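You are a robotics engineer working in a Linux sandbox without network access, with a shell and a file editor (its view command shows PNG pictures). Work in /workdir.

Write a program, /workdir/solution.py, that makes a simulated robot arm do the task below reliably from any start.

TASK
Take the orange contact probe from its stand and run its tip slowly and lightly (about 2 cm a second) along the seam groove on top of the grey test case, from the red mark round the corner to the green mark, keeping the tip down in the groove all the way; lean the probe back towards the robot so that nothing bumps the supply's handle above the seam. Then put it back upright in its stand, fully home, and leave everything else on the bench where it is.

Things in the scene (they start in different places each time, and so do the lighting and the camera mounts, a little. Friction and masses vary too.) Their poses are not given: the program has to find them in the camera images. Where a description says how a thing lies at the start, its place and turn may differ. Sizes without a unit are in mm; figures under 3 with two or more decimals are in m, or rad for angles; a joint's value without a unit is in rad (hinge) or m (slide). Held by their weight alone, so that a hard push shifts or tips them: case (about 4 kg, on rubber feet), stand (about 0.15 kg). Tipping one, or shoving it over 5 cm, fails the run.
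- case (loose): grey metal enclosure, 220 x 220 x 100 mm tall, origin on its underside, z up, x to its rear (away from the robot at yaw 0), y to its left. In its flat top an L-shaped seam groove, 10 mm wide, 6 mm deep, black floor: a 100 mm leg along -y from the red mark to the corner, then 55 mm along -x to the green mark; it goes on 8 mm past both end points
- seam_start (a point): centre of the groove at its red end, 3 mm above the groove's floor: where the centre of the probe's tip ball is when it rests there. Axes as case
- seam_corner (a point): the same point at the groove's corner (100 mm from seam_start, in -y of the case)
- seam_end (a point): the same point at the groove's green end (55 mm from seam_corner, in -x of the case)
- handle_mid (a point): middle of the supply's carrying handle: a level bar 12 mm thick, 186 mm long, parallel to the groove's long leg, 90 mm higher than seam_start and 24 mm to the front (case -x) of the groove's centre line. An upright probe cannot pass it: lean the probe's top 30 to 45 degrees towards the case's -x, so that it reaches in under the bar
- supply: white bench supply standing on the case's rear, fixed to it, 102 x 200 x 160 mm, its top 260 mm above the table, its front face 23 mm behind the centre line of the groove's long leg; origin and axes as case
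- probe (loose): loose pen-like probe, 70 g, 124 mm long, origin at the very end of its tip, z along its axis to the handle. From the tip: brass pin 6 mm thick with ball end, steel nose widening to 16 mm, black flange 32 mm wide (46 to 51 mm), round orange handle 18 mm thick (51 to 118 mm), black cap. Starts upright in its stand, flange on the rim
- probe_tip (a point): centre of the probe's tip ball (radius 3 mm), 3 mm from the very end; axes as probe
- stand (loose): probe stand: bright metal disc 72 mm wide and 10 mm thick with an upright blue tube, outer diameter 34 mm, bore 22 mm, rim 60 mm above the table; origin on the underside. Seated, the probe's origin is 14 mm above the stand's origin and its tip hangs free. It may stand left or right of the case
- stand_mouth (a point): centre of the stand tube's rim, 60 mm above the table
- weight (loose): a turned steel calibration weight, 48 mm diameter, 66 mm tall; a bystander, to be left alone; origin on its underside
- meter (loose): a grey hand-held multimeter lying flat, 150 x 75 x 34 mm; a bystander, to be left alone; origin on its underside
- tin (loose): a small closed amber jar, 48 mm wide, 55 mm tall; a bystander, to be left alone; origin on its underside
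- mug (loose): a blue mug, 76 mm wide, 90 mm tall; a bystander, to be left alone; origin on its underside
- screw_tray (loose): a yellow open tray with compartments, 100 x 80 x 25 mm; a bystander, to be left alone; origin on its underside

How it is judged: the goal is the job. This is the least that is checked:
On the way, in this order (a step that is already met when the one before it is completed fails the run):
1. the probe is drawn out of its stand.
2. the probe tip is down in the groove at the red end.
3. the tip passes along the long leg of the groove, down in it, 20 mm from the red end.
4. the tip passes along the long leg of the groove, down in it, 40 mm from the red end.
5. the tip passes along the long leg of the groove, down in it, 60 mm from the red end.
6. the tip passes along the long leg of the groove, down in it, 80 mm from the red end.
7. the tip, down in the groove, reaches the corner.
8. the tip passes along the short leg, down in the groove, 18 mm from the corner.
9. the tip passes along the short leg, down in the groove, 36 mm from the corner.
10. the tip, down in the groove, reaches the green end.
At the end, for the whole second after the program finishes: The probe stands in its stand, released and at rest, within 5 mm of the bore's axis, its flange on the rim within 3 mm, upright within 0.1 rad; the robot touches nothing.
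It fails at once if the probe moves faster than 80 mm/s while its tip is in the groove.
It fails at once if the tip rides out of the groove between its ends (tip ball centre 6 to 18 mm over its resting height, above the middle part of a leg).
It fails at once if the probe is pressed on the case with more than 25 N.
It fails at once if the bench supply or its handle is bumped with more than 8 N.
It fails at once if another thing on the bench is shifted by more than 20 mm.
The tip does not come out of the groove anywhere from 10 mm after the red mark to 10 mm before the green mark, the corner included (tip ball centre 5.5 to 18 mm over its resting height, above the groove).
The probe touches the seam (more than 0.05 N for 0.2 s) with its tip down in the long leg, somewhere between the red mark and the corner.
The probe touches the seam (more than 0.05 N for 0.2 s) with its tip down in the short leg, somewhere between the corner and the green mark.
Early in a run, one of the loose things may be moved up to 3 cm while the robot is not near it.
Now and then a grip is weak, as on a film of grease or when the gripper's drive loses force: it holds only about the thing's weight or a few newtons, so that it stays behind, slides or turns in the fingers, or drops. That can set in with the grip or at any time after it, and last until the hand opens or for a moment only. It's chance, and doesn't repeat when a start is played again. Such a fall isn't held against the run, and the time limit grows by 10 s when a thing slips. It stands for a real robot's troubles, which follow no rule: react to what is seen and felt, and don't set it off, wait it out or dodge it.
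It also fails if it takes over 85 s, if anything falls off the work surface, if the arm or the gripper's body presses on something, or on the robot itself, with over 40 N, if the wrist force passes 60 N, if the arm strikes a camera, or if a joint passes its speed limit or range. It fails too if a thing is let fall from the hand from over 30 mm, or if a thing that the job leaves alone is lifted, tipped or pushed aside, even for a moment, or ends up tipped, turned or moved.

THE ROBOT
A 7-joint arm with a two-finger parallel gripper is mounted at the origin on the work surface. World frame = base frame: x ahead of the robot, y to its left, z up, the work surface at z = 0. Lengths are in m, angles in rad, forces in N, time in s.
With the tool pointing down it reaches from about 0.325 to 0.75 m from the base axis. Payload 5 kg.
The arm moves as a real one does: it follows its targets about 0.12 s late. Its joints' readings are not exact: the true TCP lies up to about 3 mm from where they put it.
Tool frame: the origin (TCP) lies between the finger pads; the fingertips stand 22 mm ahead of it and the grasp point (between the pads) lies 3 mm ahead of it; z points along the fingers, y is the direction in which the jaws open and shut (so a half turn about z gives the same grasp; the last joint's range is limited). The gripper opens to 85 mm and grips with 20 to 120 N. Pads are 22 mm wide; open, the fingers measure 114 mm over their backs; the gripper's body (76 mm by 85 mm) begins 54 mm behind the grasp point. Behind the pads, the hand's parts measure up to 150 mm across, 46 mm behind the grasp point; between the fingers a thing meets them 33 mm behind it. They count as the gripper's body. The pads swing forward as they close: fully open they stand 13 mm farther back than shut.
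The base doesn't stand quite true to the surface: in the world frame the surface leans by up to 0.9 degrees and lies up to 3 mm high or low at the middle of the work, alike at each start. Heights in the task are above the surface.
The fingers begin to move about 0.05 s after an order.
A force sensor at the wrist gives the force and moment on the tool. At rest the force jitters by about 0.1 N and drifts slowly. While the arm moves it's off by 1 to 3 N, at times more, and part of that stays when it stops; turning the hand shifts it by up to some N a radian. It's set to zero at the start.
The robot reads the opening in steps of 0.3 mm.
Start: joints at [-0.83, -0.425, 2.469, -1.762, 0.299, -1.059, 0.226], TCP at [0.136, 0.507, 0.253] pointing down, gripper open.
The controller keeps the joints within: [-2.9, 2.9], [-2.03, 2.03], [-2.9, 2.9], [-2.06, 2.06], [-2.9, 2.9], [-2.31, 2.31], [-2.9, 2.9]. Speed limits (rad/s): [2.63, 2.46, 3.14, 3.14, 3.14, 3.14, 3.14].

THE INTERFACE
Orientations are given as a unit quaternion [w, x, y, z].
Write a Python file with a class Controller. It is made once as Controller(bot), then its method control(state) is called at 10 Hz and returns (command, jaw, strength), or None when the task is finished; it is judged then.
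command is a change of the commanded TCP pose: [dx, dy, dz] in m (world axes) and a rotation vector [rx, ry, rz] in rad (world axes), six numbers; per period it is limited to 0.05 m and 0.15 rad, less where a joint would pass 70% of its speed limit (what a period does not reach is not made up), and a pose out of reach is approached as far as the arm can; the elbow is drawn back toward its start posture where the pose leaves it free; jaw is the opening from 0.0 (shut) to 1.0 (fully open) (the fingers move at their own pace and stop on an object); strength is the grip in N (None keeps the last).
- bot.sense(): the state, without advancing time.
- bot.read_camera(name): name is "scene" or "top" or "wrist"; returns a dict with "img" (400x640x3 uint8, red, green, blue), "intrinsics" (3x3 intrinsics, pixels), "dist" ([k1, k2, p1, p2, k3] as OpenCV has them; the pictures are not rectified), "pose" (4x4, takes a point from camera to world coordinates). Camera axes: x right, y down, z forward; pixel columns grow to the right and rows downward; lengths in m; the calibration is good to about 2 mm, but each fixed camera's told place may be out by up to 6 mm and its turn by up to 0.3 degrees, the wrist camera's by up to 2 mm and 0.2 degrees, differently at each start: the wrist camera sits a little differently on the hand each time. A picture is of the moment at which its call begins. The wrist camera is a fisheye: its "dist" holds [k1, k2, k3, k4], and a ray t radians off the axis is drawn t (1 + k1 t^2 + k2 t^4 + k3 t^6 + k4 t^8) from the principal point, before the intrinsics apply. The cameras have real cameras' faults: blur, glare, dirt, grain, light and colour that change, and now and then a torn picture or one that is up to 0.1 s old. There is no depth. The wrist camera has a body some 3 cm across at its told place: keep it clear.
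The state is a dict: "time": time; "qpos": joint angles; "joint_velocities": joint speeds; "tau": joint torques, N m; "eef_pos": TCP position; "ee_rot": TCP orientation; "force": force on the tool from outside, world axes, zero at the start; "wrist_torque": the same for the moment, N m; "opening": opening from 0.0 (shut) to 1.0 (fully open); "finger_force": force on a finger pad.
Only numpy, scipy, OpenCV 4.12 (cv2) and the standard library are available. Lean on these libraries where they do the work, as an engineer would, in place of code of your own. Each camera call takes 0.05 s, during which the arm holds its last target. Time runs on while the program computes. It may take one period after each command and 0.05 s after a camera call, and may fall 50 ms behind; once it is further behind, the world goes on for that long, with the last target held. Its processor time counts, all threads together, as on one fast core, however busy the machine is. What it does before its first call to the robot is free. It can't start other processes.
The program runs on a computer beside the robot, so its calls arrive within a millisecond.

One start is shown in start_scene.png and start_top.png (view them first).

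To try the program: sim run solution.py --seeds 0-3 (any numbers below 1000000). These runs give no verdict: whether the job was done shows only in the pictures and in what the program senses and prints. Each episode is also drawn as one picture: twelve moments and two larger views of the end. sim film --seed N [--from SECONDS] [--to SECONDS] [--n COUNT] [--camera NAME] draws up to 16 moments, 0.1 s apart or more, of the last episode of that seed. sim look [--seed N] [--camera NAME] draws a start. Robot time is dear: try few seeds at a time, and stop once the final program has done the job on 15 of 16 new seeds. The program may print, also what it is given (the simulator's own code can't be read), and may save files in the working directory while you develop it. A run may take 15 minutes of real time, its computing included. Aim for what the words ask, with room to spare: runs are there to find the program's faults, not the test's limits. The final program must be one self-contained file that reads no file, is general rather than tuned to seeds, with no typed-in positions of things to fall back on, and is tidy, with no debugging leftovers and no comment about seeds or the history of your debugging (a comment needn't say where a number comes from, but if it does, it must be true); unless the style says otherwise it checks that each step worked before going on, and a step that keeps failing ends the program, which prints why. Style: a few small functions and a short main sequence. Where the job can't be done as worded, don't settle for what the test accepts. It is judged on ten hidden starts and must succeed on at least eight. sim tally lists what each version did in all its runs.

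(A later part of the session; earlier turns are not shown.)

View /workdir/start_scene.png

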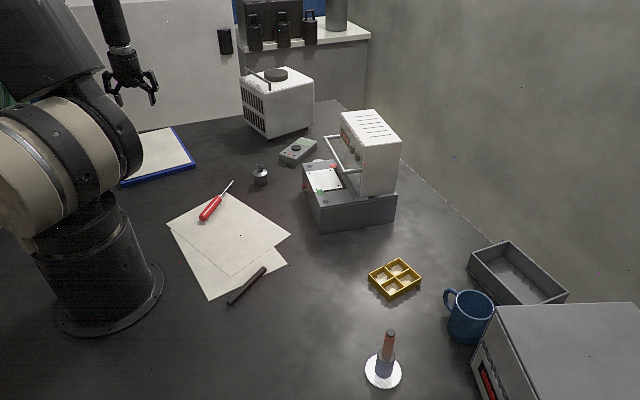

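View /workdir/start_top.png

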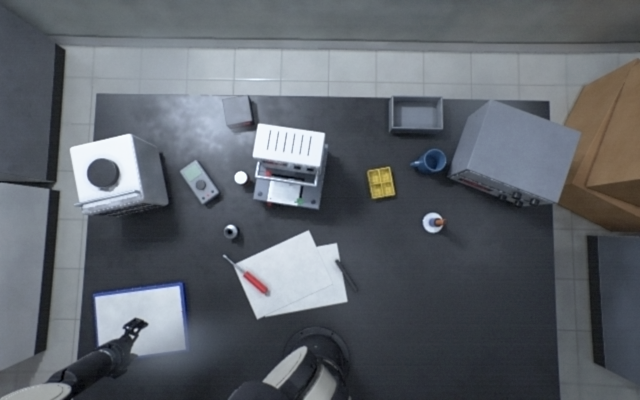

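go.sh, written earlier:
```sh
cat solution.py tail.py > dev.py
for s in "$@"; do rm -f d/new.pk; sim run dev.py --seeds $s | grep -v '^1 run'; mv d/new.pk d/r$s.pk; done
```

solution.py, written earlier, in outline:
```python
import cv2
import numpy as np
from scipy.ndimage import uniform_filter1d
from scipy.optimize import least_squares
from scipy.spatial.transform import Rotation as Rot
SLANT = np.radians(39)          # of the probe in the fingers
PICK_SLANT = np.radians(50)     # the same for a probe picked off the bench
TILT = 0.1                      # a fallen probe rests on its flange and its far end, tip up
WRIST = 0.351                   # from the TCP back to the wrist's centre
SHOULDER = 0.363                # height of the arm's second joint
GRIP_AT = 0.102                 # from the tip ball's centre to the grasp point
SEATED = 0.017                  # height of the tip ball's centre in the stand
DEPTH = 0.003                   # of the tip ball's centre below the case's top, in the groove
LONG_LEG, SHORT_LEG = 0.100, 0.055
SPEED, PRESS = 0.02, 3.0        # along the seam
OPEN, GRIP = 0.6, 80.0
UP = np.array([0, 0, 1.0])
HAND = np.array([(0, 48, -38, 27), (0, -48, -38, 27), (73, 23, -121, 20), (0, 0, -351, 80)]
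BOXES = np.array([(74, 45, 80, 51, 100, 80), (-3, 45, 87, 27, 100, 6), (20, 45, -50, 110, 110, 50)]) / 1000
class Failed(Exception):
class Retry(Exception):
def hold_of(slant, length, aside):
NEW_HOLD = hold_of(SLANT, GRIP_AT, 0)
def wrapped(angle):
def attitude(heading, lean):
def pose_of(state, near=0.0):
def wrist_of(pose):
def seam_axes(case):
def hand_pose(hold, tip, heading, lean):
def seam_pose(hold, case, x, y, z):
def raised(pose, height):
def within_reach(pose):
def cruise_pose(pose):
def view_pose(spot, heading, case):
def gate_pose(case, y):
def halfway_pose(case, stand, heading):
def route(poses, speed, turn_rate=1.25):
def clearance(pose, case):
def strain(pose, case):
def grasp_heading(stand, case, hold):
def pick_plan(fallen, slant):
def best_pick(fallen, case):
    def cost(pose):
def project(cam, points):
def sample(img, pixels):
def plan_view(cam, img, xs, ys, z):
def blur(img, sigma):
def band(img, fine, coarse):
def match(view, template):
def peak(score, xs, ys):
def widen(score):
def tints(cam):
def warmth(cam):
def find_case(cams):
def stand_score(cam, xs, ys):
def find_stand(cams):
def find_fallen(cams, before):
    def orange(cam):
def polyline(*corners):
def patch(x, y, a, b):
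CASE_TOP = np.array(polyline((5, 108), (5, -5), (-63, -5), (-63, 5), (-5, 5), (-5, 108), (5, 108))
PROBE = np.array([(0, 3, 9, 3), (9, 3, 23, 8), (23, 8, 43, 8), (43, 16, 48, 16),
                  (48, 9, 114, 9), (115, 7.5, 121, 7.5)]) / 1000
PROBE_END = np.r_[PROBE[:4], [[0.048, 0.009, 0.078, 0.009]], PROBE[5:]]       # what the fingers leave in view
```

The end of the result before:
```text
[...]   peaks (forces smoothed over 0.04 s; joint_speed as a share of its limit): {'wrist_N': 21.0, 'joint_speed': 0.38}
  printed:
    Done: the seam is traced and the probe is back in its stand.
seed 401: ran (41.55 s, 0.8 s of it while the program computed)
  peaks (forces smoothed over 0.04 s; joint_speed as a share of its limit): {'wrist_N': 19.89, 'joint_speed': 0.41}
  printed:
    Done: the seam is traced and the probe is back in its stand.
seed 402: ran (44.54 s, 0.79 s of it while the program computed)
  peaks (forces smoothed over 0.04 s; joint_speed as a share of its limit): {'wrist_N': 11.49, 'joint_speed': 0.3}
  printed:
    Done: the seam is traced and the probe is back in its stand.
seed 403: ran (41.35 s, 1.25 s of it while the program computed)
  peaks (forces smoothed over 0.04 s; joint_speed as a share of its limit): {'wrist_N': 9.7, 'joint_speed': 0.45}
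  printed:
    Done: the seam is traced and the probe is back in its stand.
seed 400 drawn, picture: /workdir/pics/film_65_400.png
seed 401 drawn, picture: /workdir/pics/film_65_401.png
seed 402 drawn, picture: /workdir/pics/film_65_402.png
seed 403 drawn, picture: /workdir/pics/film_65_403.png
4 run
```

```bash
cd /workdir && python3 -c "
import cv2,numpy as np,glob
a=[cv2.imread(glob.glob(f'pics/film_*_{s}.png')[0]) for s in range(400,404)];cv2.imwrite('m.png',np.vstack([np.hstack(a[:2]),np.hstack(a[2:])]))"; sim film --seed 400 --from 16 --to 29 --n 16 --camera wrist
```

View /workdir/m.png

```text
picture: /workdir/pics/part_3_400.png
```

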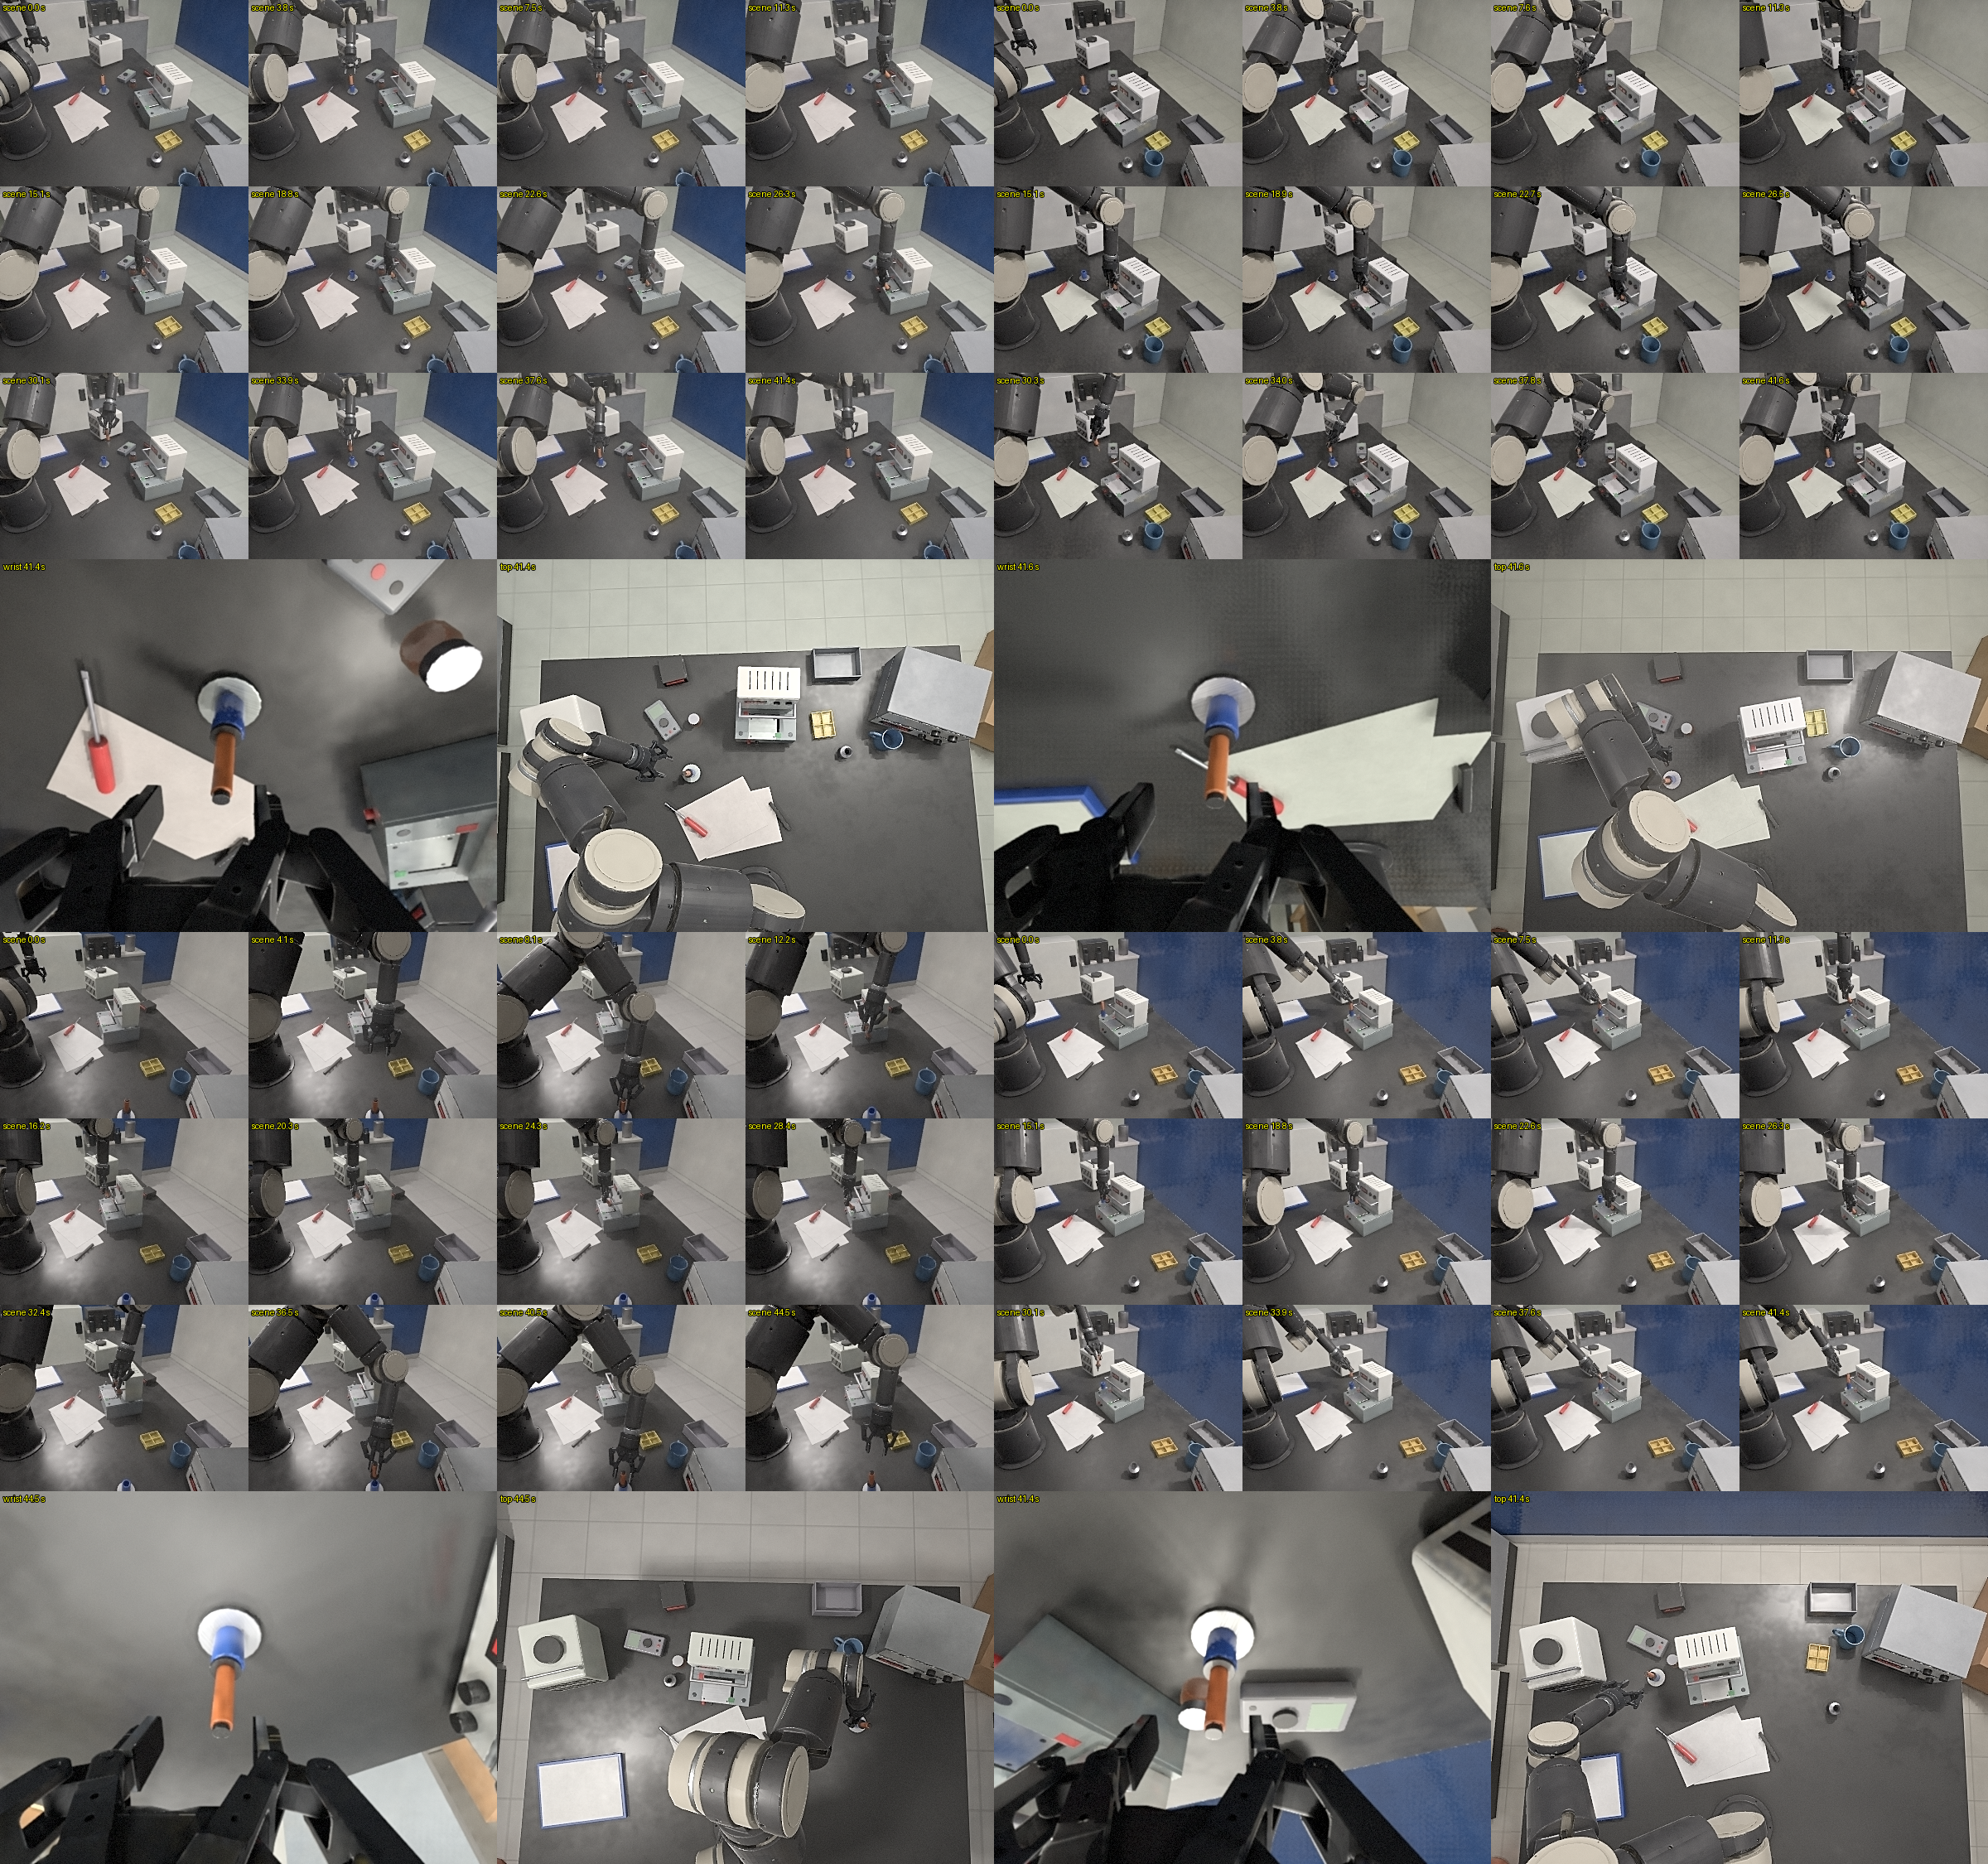

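View /workdir/pics/part_3_400.png

```bash
cd /workdir && sim run solution.py --seeds 404-407
```

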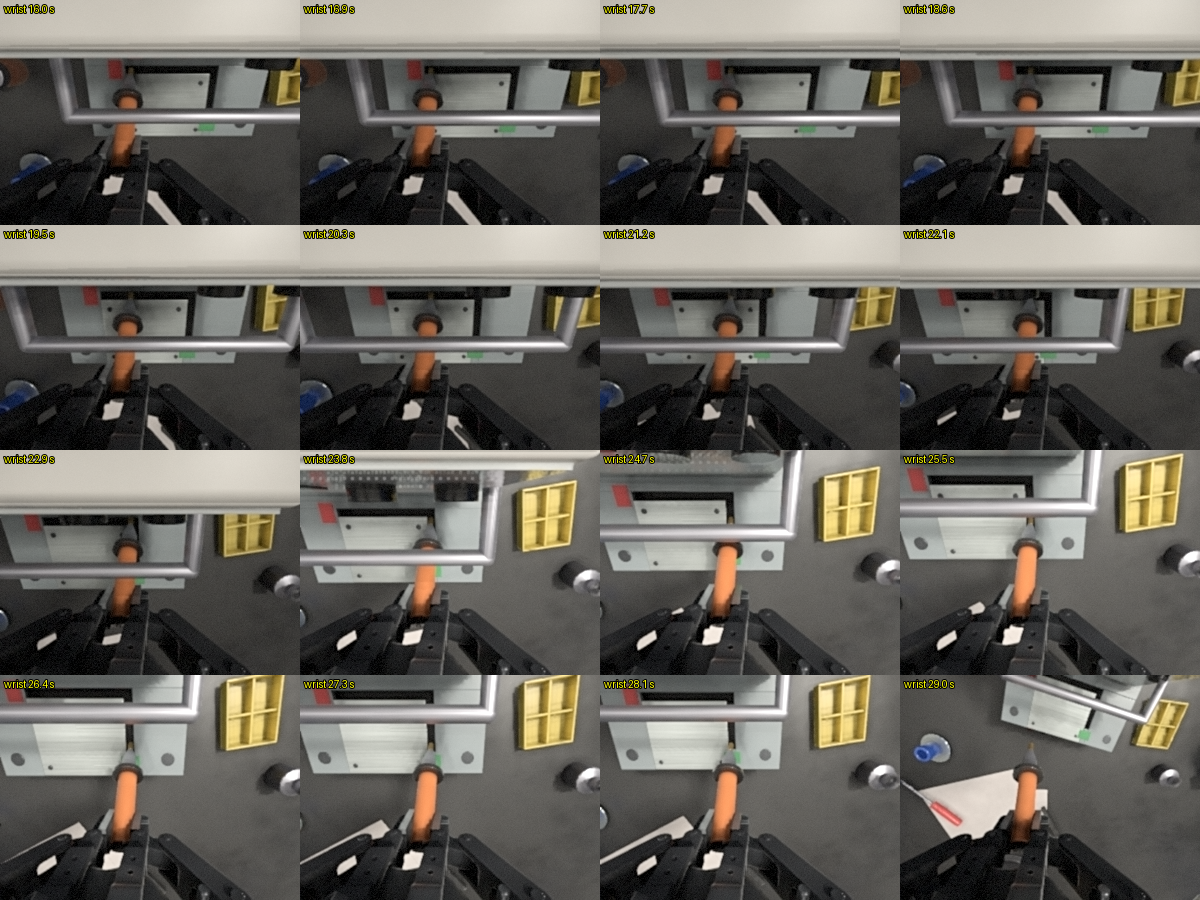

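```text
seed 404: ran (41.33 s, 0.78 s of it while the program computed)
  peaks (forces smoothed over 0.04 s; joint_speed as a share of its limit): {'wrist_N': 26.26, 'joint_speed': 0.39}
  printed:
    Done: the seam is traced and the probe is back in its stand.
seed 405: ran (40.77 s, 1.02 s of it while the program computed)
  peaks (forces smoothed over 0.04 s; joint_speed as a share of its limit): {'wrist_N': 16.5, 'joint_speed': 0.41}
  printed:
    Done: the seam is traced and the probe is back in its stand.
seed 406: ran (41.76 s, 0.81 s of it while the program computed)
  peaks (forces smoothed over 0.04 s; joint_speed as a share of its limit): {'wrist_N': 12.71, 'joint_speed': 0.34}
  printed:
    Done: the seam is traced and the probe is back in its stand.
seed 407: ran (40.18 s, 0.82 s of it while the program computed)
  peaks (forces smoothed over 0.04 s; joint_speed as a share of its limit): {'wrist_N': 12.06, 'joint_speed': 0.42}
  printed:
    Done: the seam is traced and the probe is back in its stand.
seed 404 drawn, picture: /workdir/pics/film_69_404.png
seed 405 drawn, picture: /workdir/pics/film_69_405.png
seed 406 drawn, picture: /workdir/pics/film_69_406.png
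seed 407 drawn, picture: /workdir/pics/film_69_407.png
4 run
```

```bash
cd /workdir && sim run solution.py --seeds 408-411
```

```text
seed 408: ran (46.85 s, 1.1 s of it while the program computed)
  peaks (forces smoothed over 0.04 s; joint_speed as a share of its limit): {'wrist_N': 13.13, 'joint_speed': 0.42}
  printed:
    Gripping again: the probe has shifted in the fingers
    Done: the seam is traced and the probe is back in its stand.
seed 409: ran (44.44 s, 1.19 s of it while the program computed)
  peaks (forces smoothed over 0.04 s; joint_speed as a share of its limit): {'wrist_N': 17.93, 'joint_speed': 0.47}
  printed:
    Done: the seam is traced and the probe is back in its stand.
seed 410: ran (39.23 s, 0.98 s of it while the program computed)
  peaks (forces smoothed over 0.04 s; joint_speed as a share of its limit): {'wrist_N': 29.56, 'joint_speed': 0.4}
  printed:
    Done: the seam is traced and the probe is back in its stand.
seed 411: ran (45.53 s, 0.78 s of it while the program computed)
  peaks (forces smoothed over 0.04 s; joint_speed as a share of its limit): {'wrist_N': 16.99, 'joint_speed': 0.53}
  printed:
    Done: the seam is traced and the probe is back in its stand.
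seed 408 drawn, picture: /workdir/pics/film_73_408.png
seed 409 drawn, picture: /workdir/pics/film_73_409.png
seed 410 drawn, picture: /workdir/pics/film_73_410.png
seed 411 drawn, picture: /workdir/pics/film_73_411.png
4 run
```

```bash
cd /workdir && cp pics/film_73_410.png f410.png; bash go.sh 410; python3 - <<'F'
import pickle,numpy as np
from solution import *
np.set_printoptions(precision=1,suppress=True)
for s in (410,301,3,300,303):
    log,p=pickle.load(open(f'd/r{s}.pk','rb'));F=np.array([np.linalg.norm(l[0]['force']) for l in log]);k=F.argmax()
    print(s,'max %.1f at'%F[k],log[k][2],'max at case %.1f'%max(f for f,l in zip(F,log) if 'seam' in l[2] and l[0]['time']>12 or 'leave' in l[2]))
    st=[q[3]['stand'] for q in p][-1]
    for l in log[k-5:k+3]: print('   %.1f'%l[0]['time'],l[2][-14:],'cmd %.1f act %.1f'%tuple((held_part(q,l[3])[0][2]-st[2]-SEATED)*1e3 for q in (l[1],pose_of(l[0]))),l[0]['force'])
F
```

```text
seed 410: ran (39.38 s, 1.03 s of it while the program computed)
  peaks (forces smoothed over 0.04 s; joint_speed as a share of its limit): {'wrist_N': 25.66, 'joint_speed': 0.4}
  printed:
    Done: the seam is traced and the probe is back in its stand.
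    see_fallen  | see_case 0.98 0.71 | see_hold 0.63 0.76 0.75 0.75 0.71 0.77 0.72 | see_seated 0.72 0.63 0.76 | see_stand 0.71 | 
    hold (64.0 80.6 39) (63.7 79.7 38) (63.9 79.9 39) (63.5 80.4 39) (65.3 78.8 40) (63.9 79.4 39) (63.7 79.7 38)
seed 410 drawn, picture: /workdir/pics/film_74_410.png
410 max 26.2 at put_back/seat_probe/release/wait max at case 3.9
   34.5 at_probe/lower cmd 5.0 act 6.5 [-0.2 -0.2 -0.5]
   34.6 at_probe/lower cmd 4.5 act 6.1 [ 0.2 -0.2 -0.6]
   34.7 at_probe/lower cmd 4.0 act 5.6 [ 0.1  0.  -0.5]
   34.8 at_probe/lower cmd 3.5 act 4.9 [0.1 0.  0.8]
   34.9 at_probe/lower cmd 4.5 act 4.6 [ 3.2  1.5 23.9]
   35.0 e/release/wait cmd 4.5 act 4.6 [ 3.4  1.8 26. ]
   35.1 e/release/wait cmd 4.5 act 4.5 [ 0.1 -0.1  0.3]
   35.2 e/release/wait cmd 4.5 act 4.5 [ 0.  -0.1  0.2]
301 max 18.3 at put_back/seat_probe/release/wait max at case 3.9
   38.1 at_probe/lower cmd 2.5 act 3.7 [-0.4  0.1 -0.3]
   38.2 at_probe/lower cmd 2.0 act 3.2 [-0.4  0.1 -0.1]
   38.3 at_probe/lower cmd 1.5 act 2.7 [-0.3 -0.1 -0.2]
   38.4 at_probe/lower cmd 1.0 act 2.2 [-0.3  0.   0.1]
   38.5 at_probe/lower cmd 2.0 act 2.0 [ 1.7 -0.3 14.2]
   38.6 e/release/wait cmd 2.0 act 1.9 [ 2.  -0.5 18.2]
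   38.7 e/release/wait cmd 2.0 act 1.9 [-0.2 -0.2  0.8]
   38.8 e/release/wait cmd 2.0 act 1.8 [-0.5 -0.1  0.6]
3 max 18.9 at put_back/seat_probe/release/wait max at case 3.5
   40.2 at_probe/lower cmd 3.5 act 4.8 [-0.1 -0.4 -0.9]
   40.3 at_probe/lower cmd 3.0 act 4.2 [ 0.1  0.1 -1. ]
   40.4 at_probe/lower cmd 2.5 act 3.8 [-0.3 -0.2 -1.1]
   40.5 at_probe/lower cmd 2.0 act 3.3 [ 0.2 -0.3 -0.9]
   40.6 at_probe/lower cmd 3.0 act 3.1 [ 1.8  0.7 12.9]
   40.7 e/release/wait cmd 3.0 act 3.0 [ 2.8  1.3 18.6]
   40.8 e/release/wait cmd 3.0 act 2.9 [-0.2 -0.1  0.1]
   40.9 e/release/wait cmd 3.0 act 2.9 [ 0.  -0.   0.3]
300 max 14.1 at take_probe/grip/wait max at case 4.9
   7.3 robe/move/wait cmd 2.0 act 2.3 [0.3 0.1 0.2]
   7.4 robe/move/wait cmd 2.0 act 2.2 [ 0.2  0.3 -0. ]
   7.5 robe/grip/wait cmd 2.0 act 2.4 [ 0.2  0.2 -0.1]
   7.6 robe/grip/wait cmd 2.0 act 2.4 [ 0.1 -0.1 -0.1]
   7.7 robe/grip/wait cmd 2.0 act 2.3 [ 0.1 -0.1 -0.3]
   7.8 robe/grip/wait cmd 2.0 act 2.3 [ 0.6  1.6 14. ]
   7.9 robe/grip/wait cmd 2.0 act 2.4 [0.5 2.  7.8]
   8.0 robe/grip/wait cmd 2.0 act 2.4 [0.4 1.7 6.5]
303 max 8.8 at take_probe/grip/wait max at case 5.3
   8.1 robe/move/wait cmd 1.8 act -1.5 [-0.2 -0.2  0.5]
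   8.2 robe/move/wait cmd 1.8 act -1.7 [-0.3 -0.3  0.8]
   8.3 robe/grip/wait cmd 1.8 act -1.6 [-0.3 -0.1  0.5]
   8.4 robe/grip/wait cmd 1.8 act -1.5 [-0.1 -0.4  0.5]
   8.5 robe/grip/wait cmd 1.8 act -1.5 [-0.2 -0.2  0.5]
   8.6 robe/grip/wait cmd 1.8 act -1.5 [-0.5  1.6  8.7]
   8.7 robe/grip/wait cmd 1.8 act -1.5 [-0.2  1.3  4.9]
   8.8 robe/grip/wait cmd 1.8 act -1.5 [-0.4  1.7  7.5]
```

```bash
cd /workdir && sim run solution.py --seeds 412-415; md5sum solution.py; python3 -c "
import cv2,numpy as np,glob
a=[cv2.resize(cv2.imread('f410.png' if s==410 else glob.glob(f'pics/film_*_{s}.png')[0])[675:],None,fx=.6,fy=.6,interpolation=3) for s in range(404,416)]
for s,i in zip(range(404,416),a): cv2.putText(i,str(s),(5,260),0,.8,(0,255,255),2)
cv2.imwrite('m.png',np.vstack([np.hstack(a[i:i+3]) for i in range(0,12,3)]))"; sim tally
```

View /workdir/m.png

```text
seed 412: ran (42.08 s, 1.12 s of it while the program computed)
  peaks (forces smoothed over 0.04 s; joint_speed as a share of its limit): {'wrist_N': 7.04, 'joint_speed': 0.43}
  printed:
    Done: the seam is traced and the probe is back in its stand.
seed 413: ran (42.93 s, 0.78 s of it while the program computed)
  peaks (forces smoothed over 0.04 s; joint_speed as a share of its limit): {'wrist_N': 16.25, 'joint_speed': 0.46}
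  printed:
    Done: the seam is traced and the probe is back in its stand.
seed 414: ran (40.66 s, 1.01 s of it while the program computed)
  peaks (forces smoothed over 0.04 s; joint_speed as a share of its limit): {'wrist_N': 16.21, 'joint_speed': 0.38}
  printed:
    Done: the seam is traced and the probe is back in its stand.
seed 415: ran (42.26 s, 1.01 s of it while the program computed)
  peaks (forces smoothed over 0.04 s; joint_speed as a share of its limit): {'wrist_N': 12.01, 'joint_speed': 0.46}
  printed:
    Done: the seam is traced and the probe is back in its stand.
seed 412 drawn, picture: /workdir/pics/film_78_412.png
seed 413 drawn, picture: /workdir/pics/film_78_413.png
seed 414 drawn, picture: /workdir/pics/film_78_414.png
seed 415 drawn, picture: /workdir/pics/film_78_415.png
4 run
477079c7f1f0fac7bfa9af7be1589666  solution.py
versions 1-8: 38 runs
version 9, dev.py: 8 runs, on seeds 1,100-106; peak wrist force 18 N, highest fall 5 mm, largest shift of a thing to be left alone 0 mm
version 10, dev.py: 1 runs, on seeds 100; peak wrist force 48 N, highest fall 148 mm, largest shift of a thing to be left alone 0 mm
version 11, dev.py: 2 runs, on seeds 11,105; peak wrist force 13 N, highest fall 130 mm, largest shift of a thing to be left alone 0 mm
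version 12, dev.py: 2 runs, on seeds 11,105; peak wrist force 40 N, highest fall 140 mm, largest shift of a thing to be left alone 0 mm
version 13, dev.py: 2 runs, on seeds 3,102; peak wrist force 19 N, highest fall 0 mm, largest shift of a thing to be left alone 0 mm
version 14, dev.py: 1 runs, on seeds 102; peak wrist force 3 N, highest fall 0 mm, largest shift of a thing to be left alone 0 mm
version 15, dev.py: 1 runs, on seeds 102; peak wrist force 18 N, highest fall 0 mm, largest shift of a thing to be left alone 0 mm
version 16, dev.py: 1 runs, on seeds 102; peak wrist force 11 N, highest fall 0 mm, largest shift of a thing to be left alone 0 mm
version 17, dev.py: 1 runs, on seeds 100; peak wrist force 11 N, highest fall 0 mm, largest shift of a thing to be left alone 0 mm
version 18, dev.py: 4 runs, on seeds 300-303; peak wrist force 18 N, highest fall 0 mm, largest shift of a thing to be left alone 0 mm
version 19, solution.py as it stands: 16 runs, on seeds 400-415; peak wrist force 30 N, highest fall 0 mm, largest shift of a thing to be left alone 0 mm
version 20, dev.py: 1 runs, on seeds 410; peak wrist force 26 N, highest fall 0 mm, largest shift of a thing to be left alone 0 mm
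```

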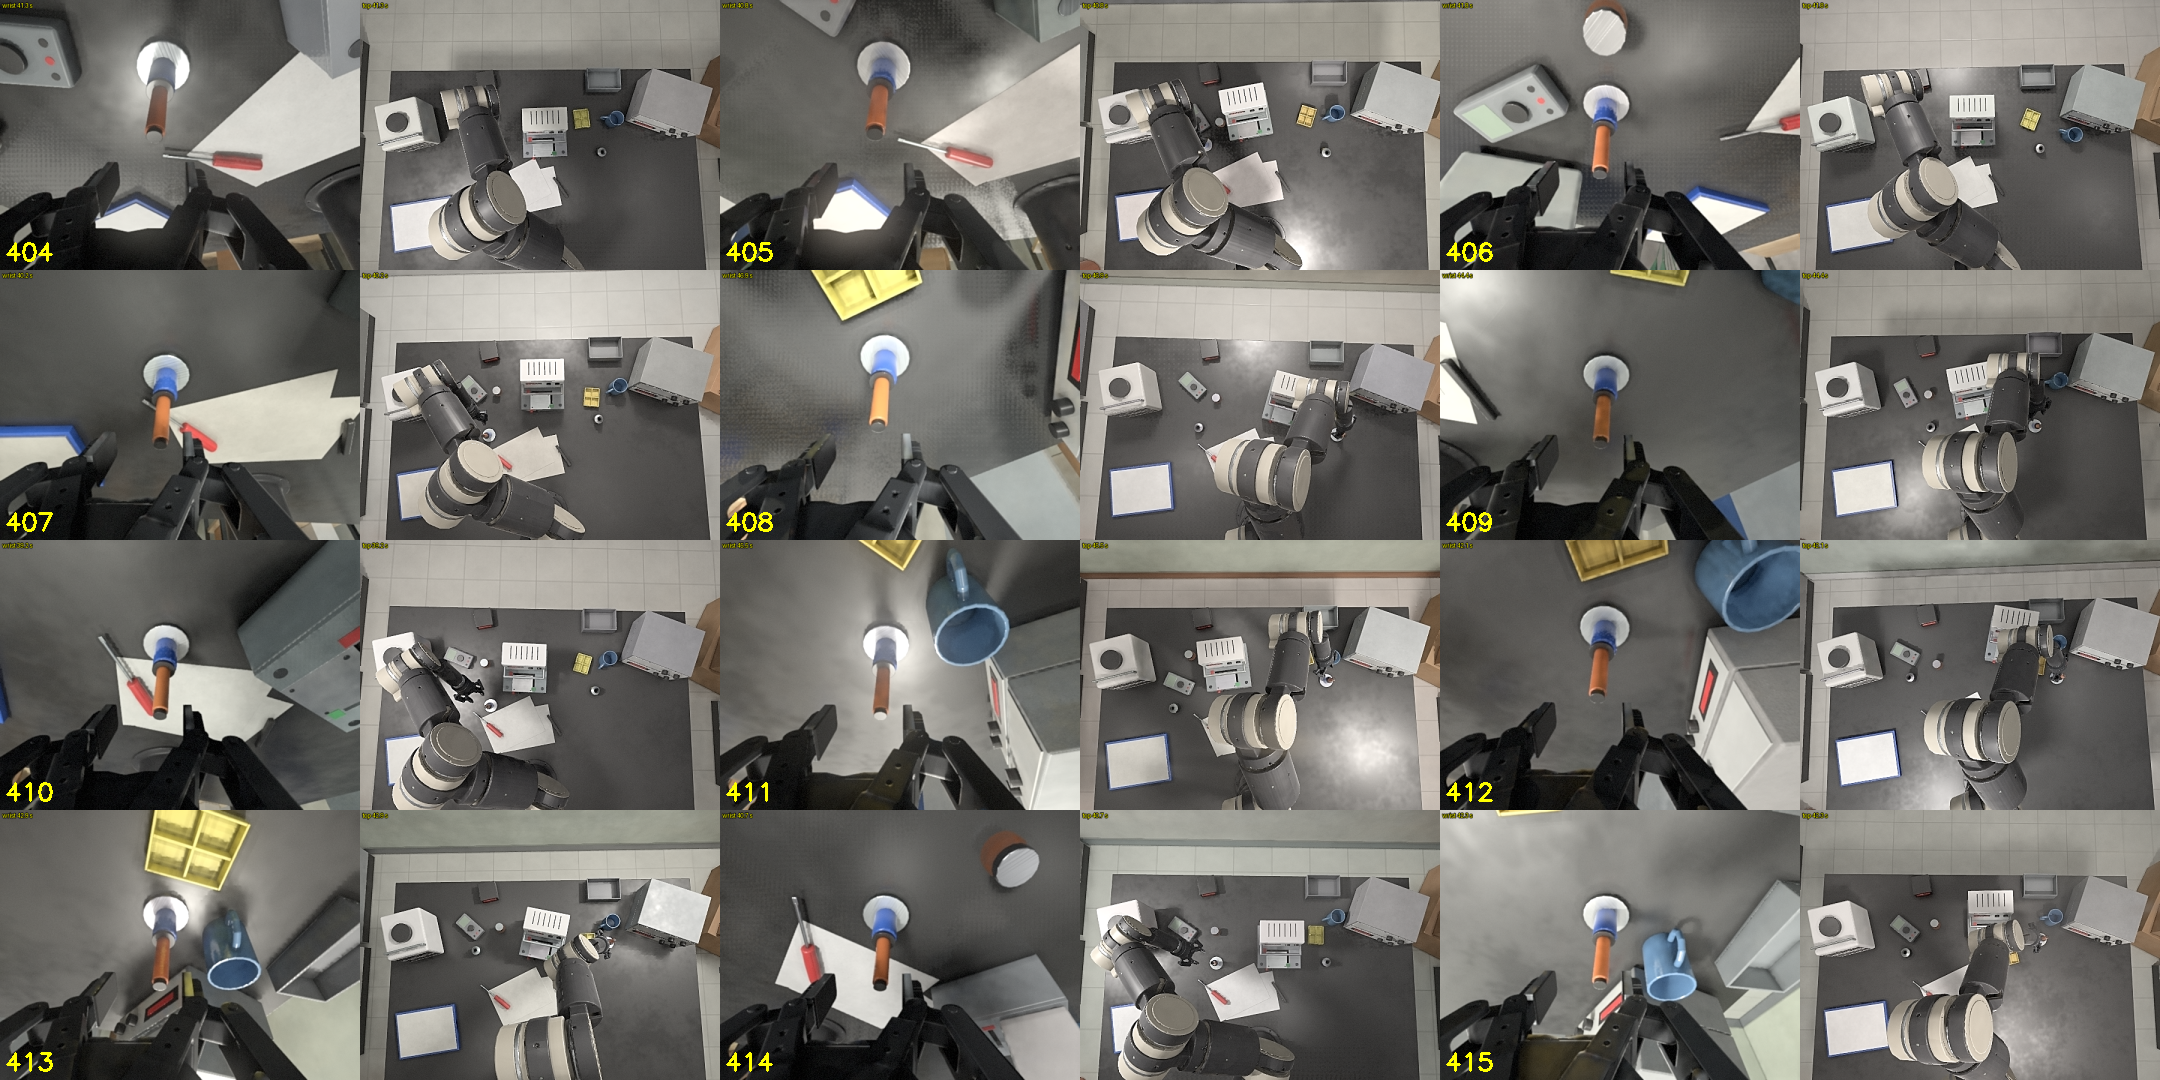

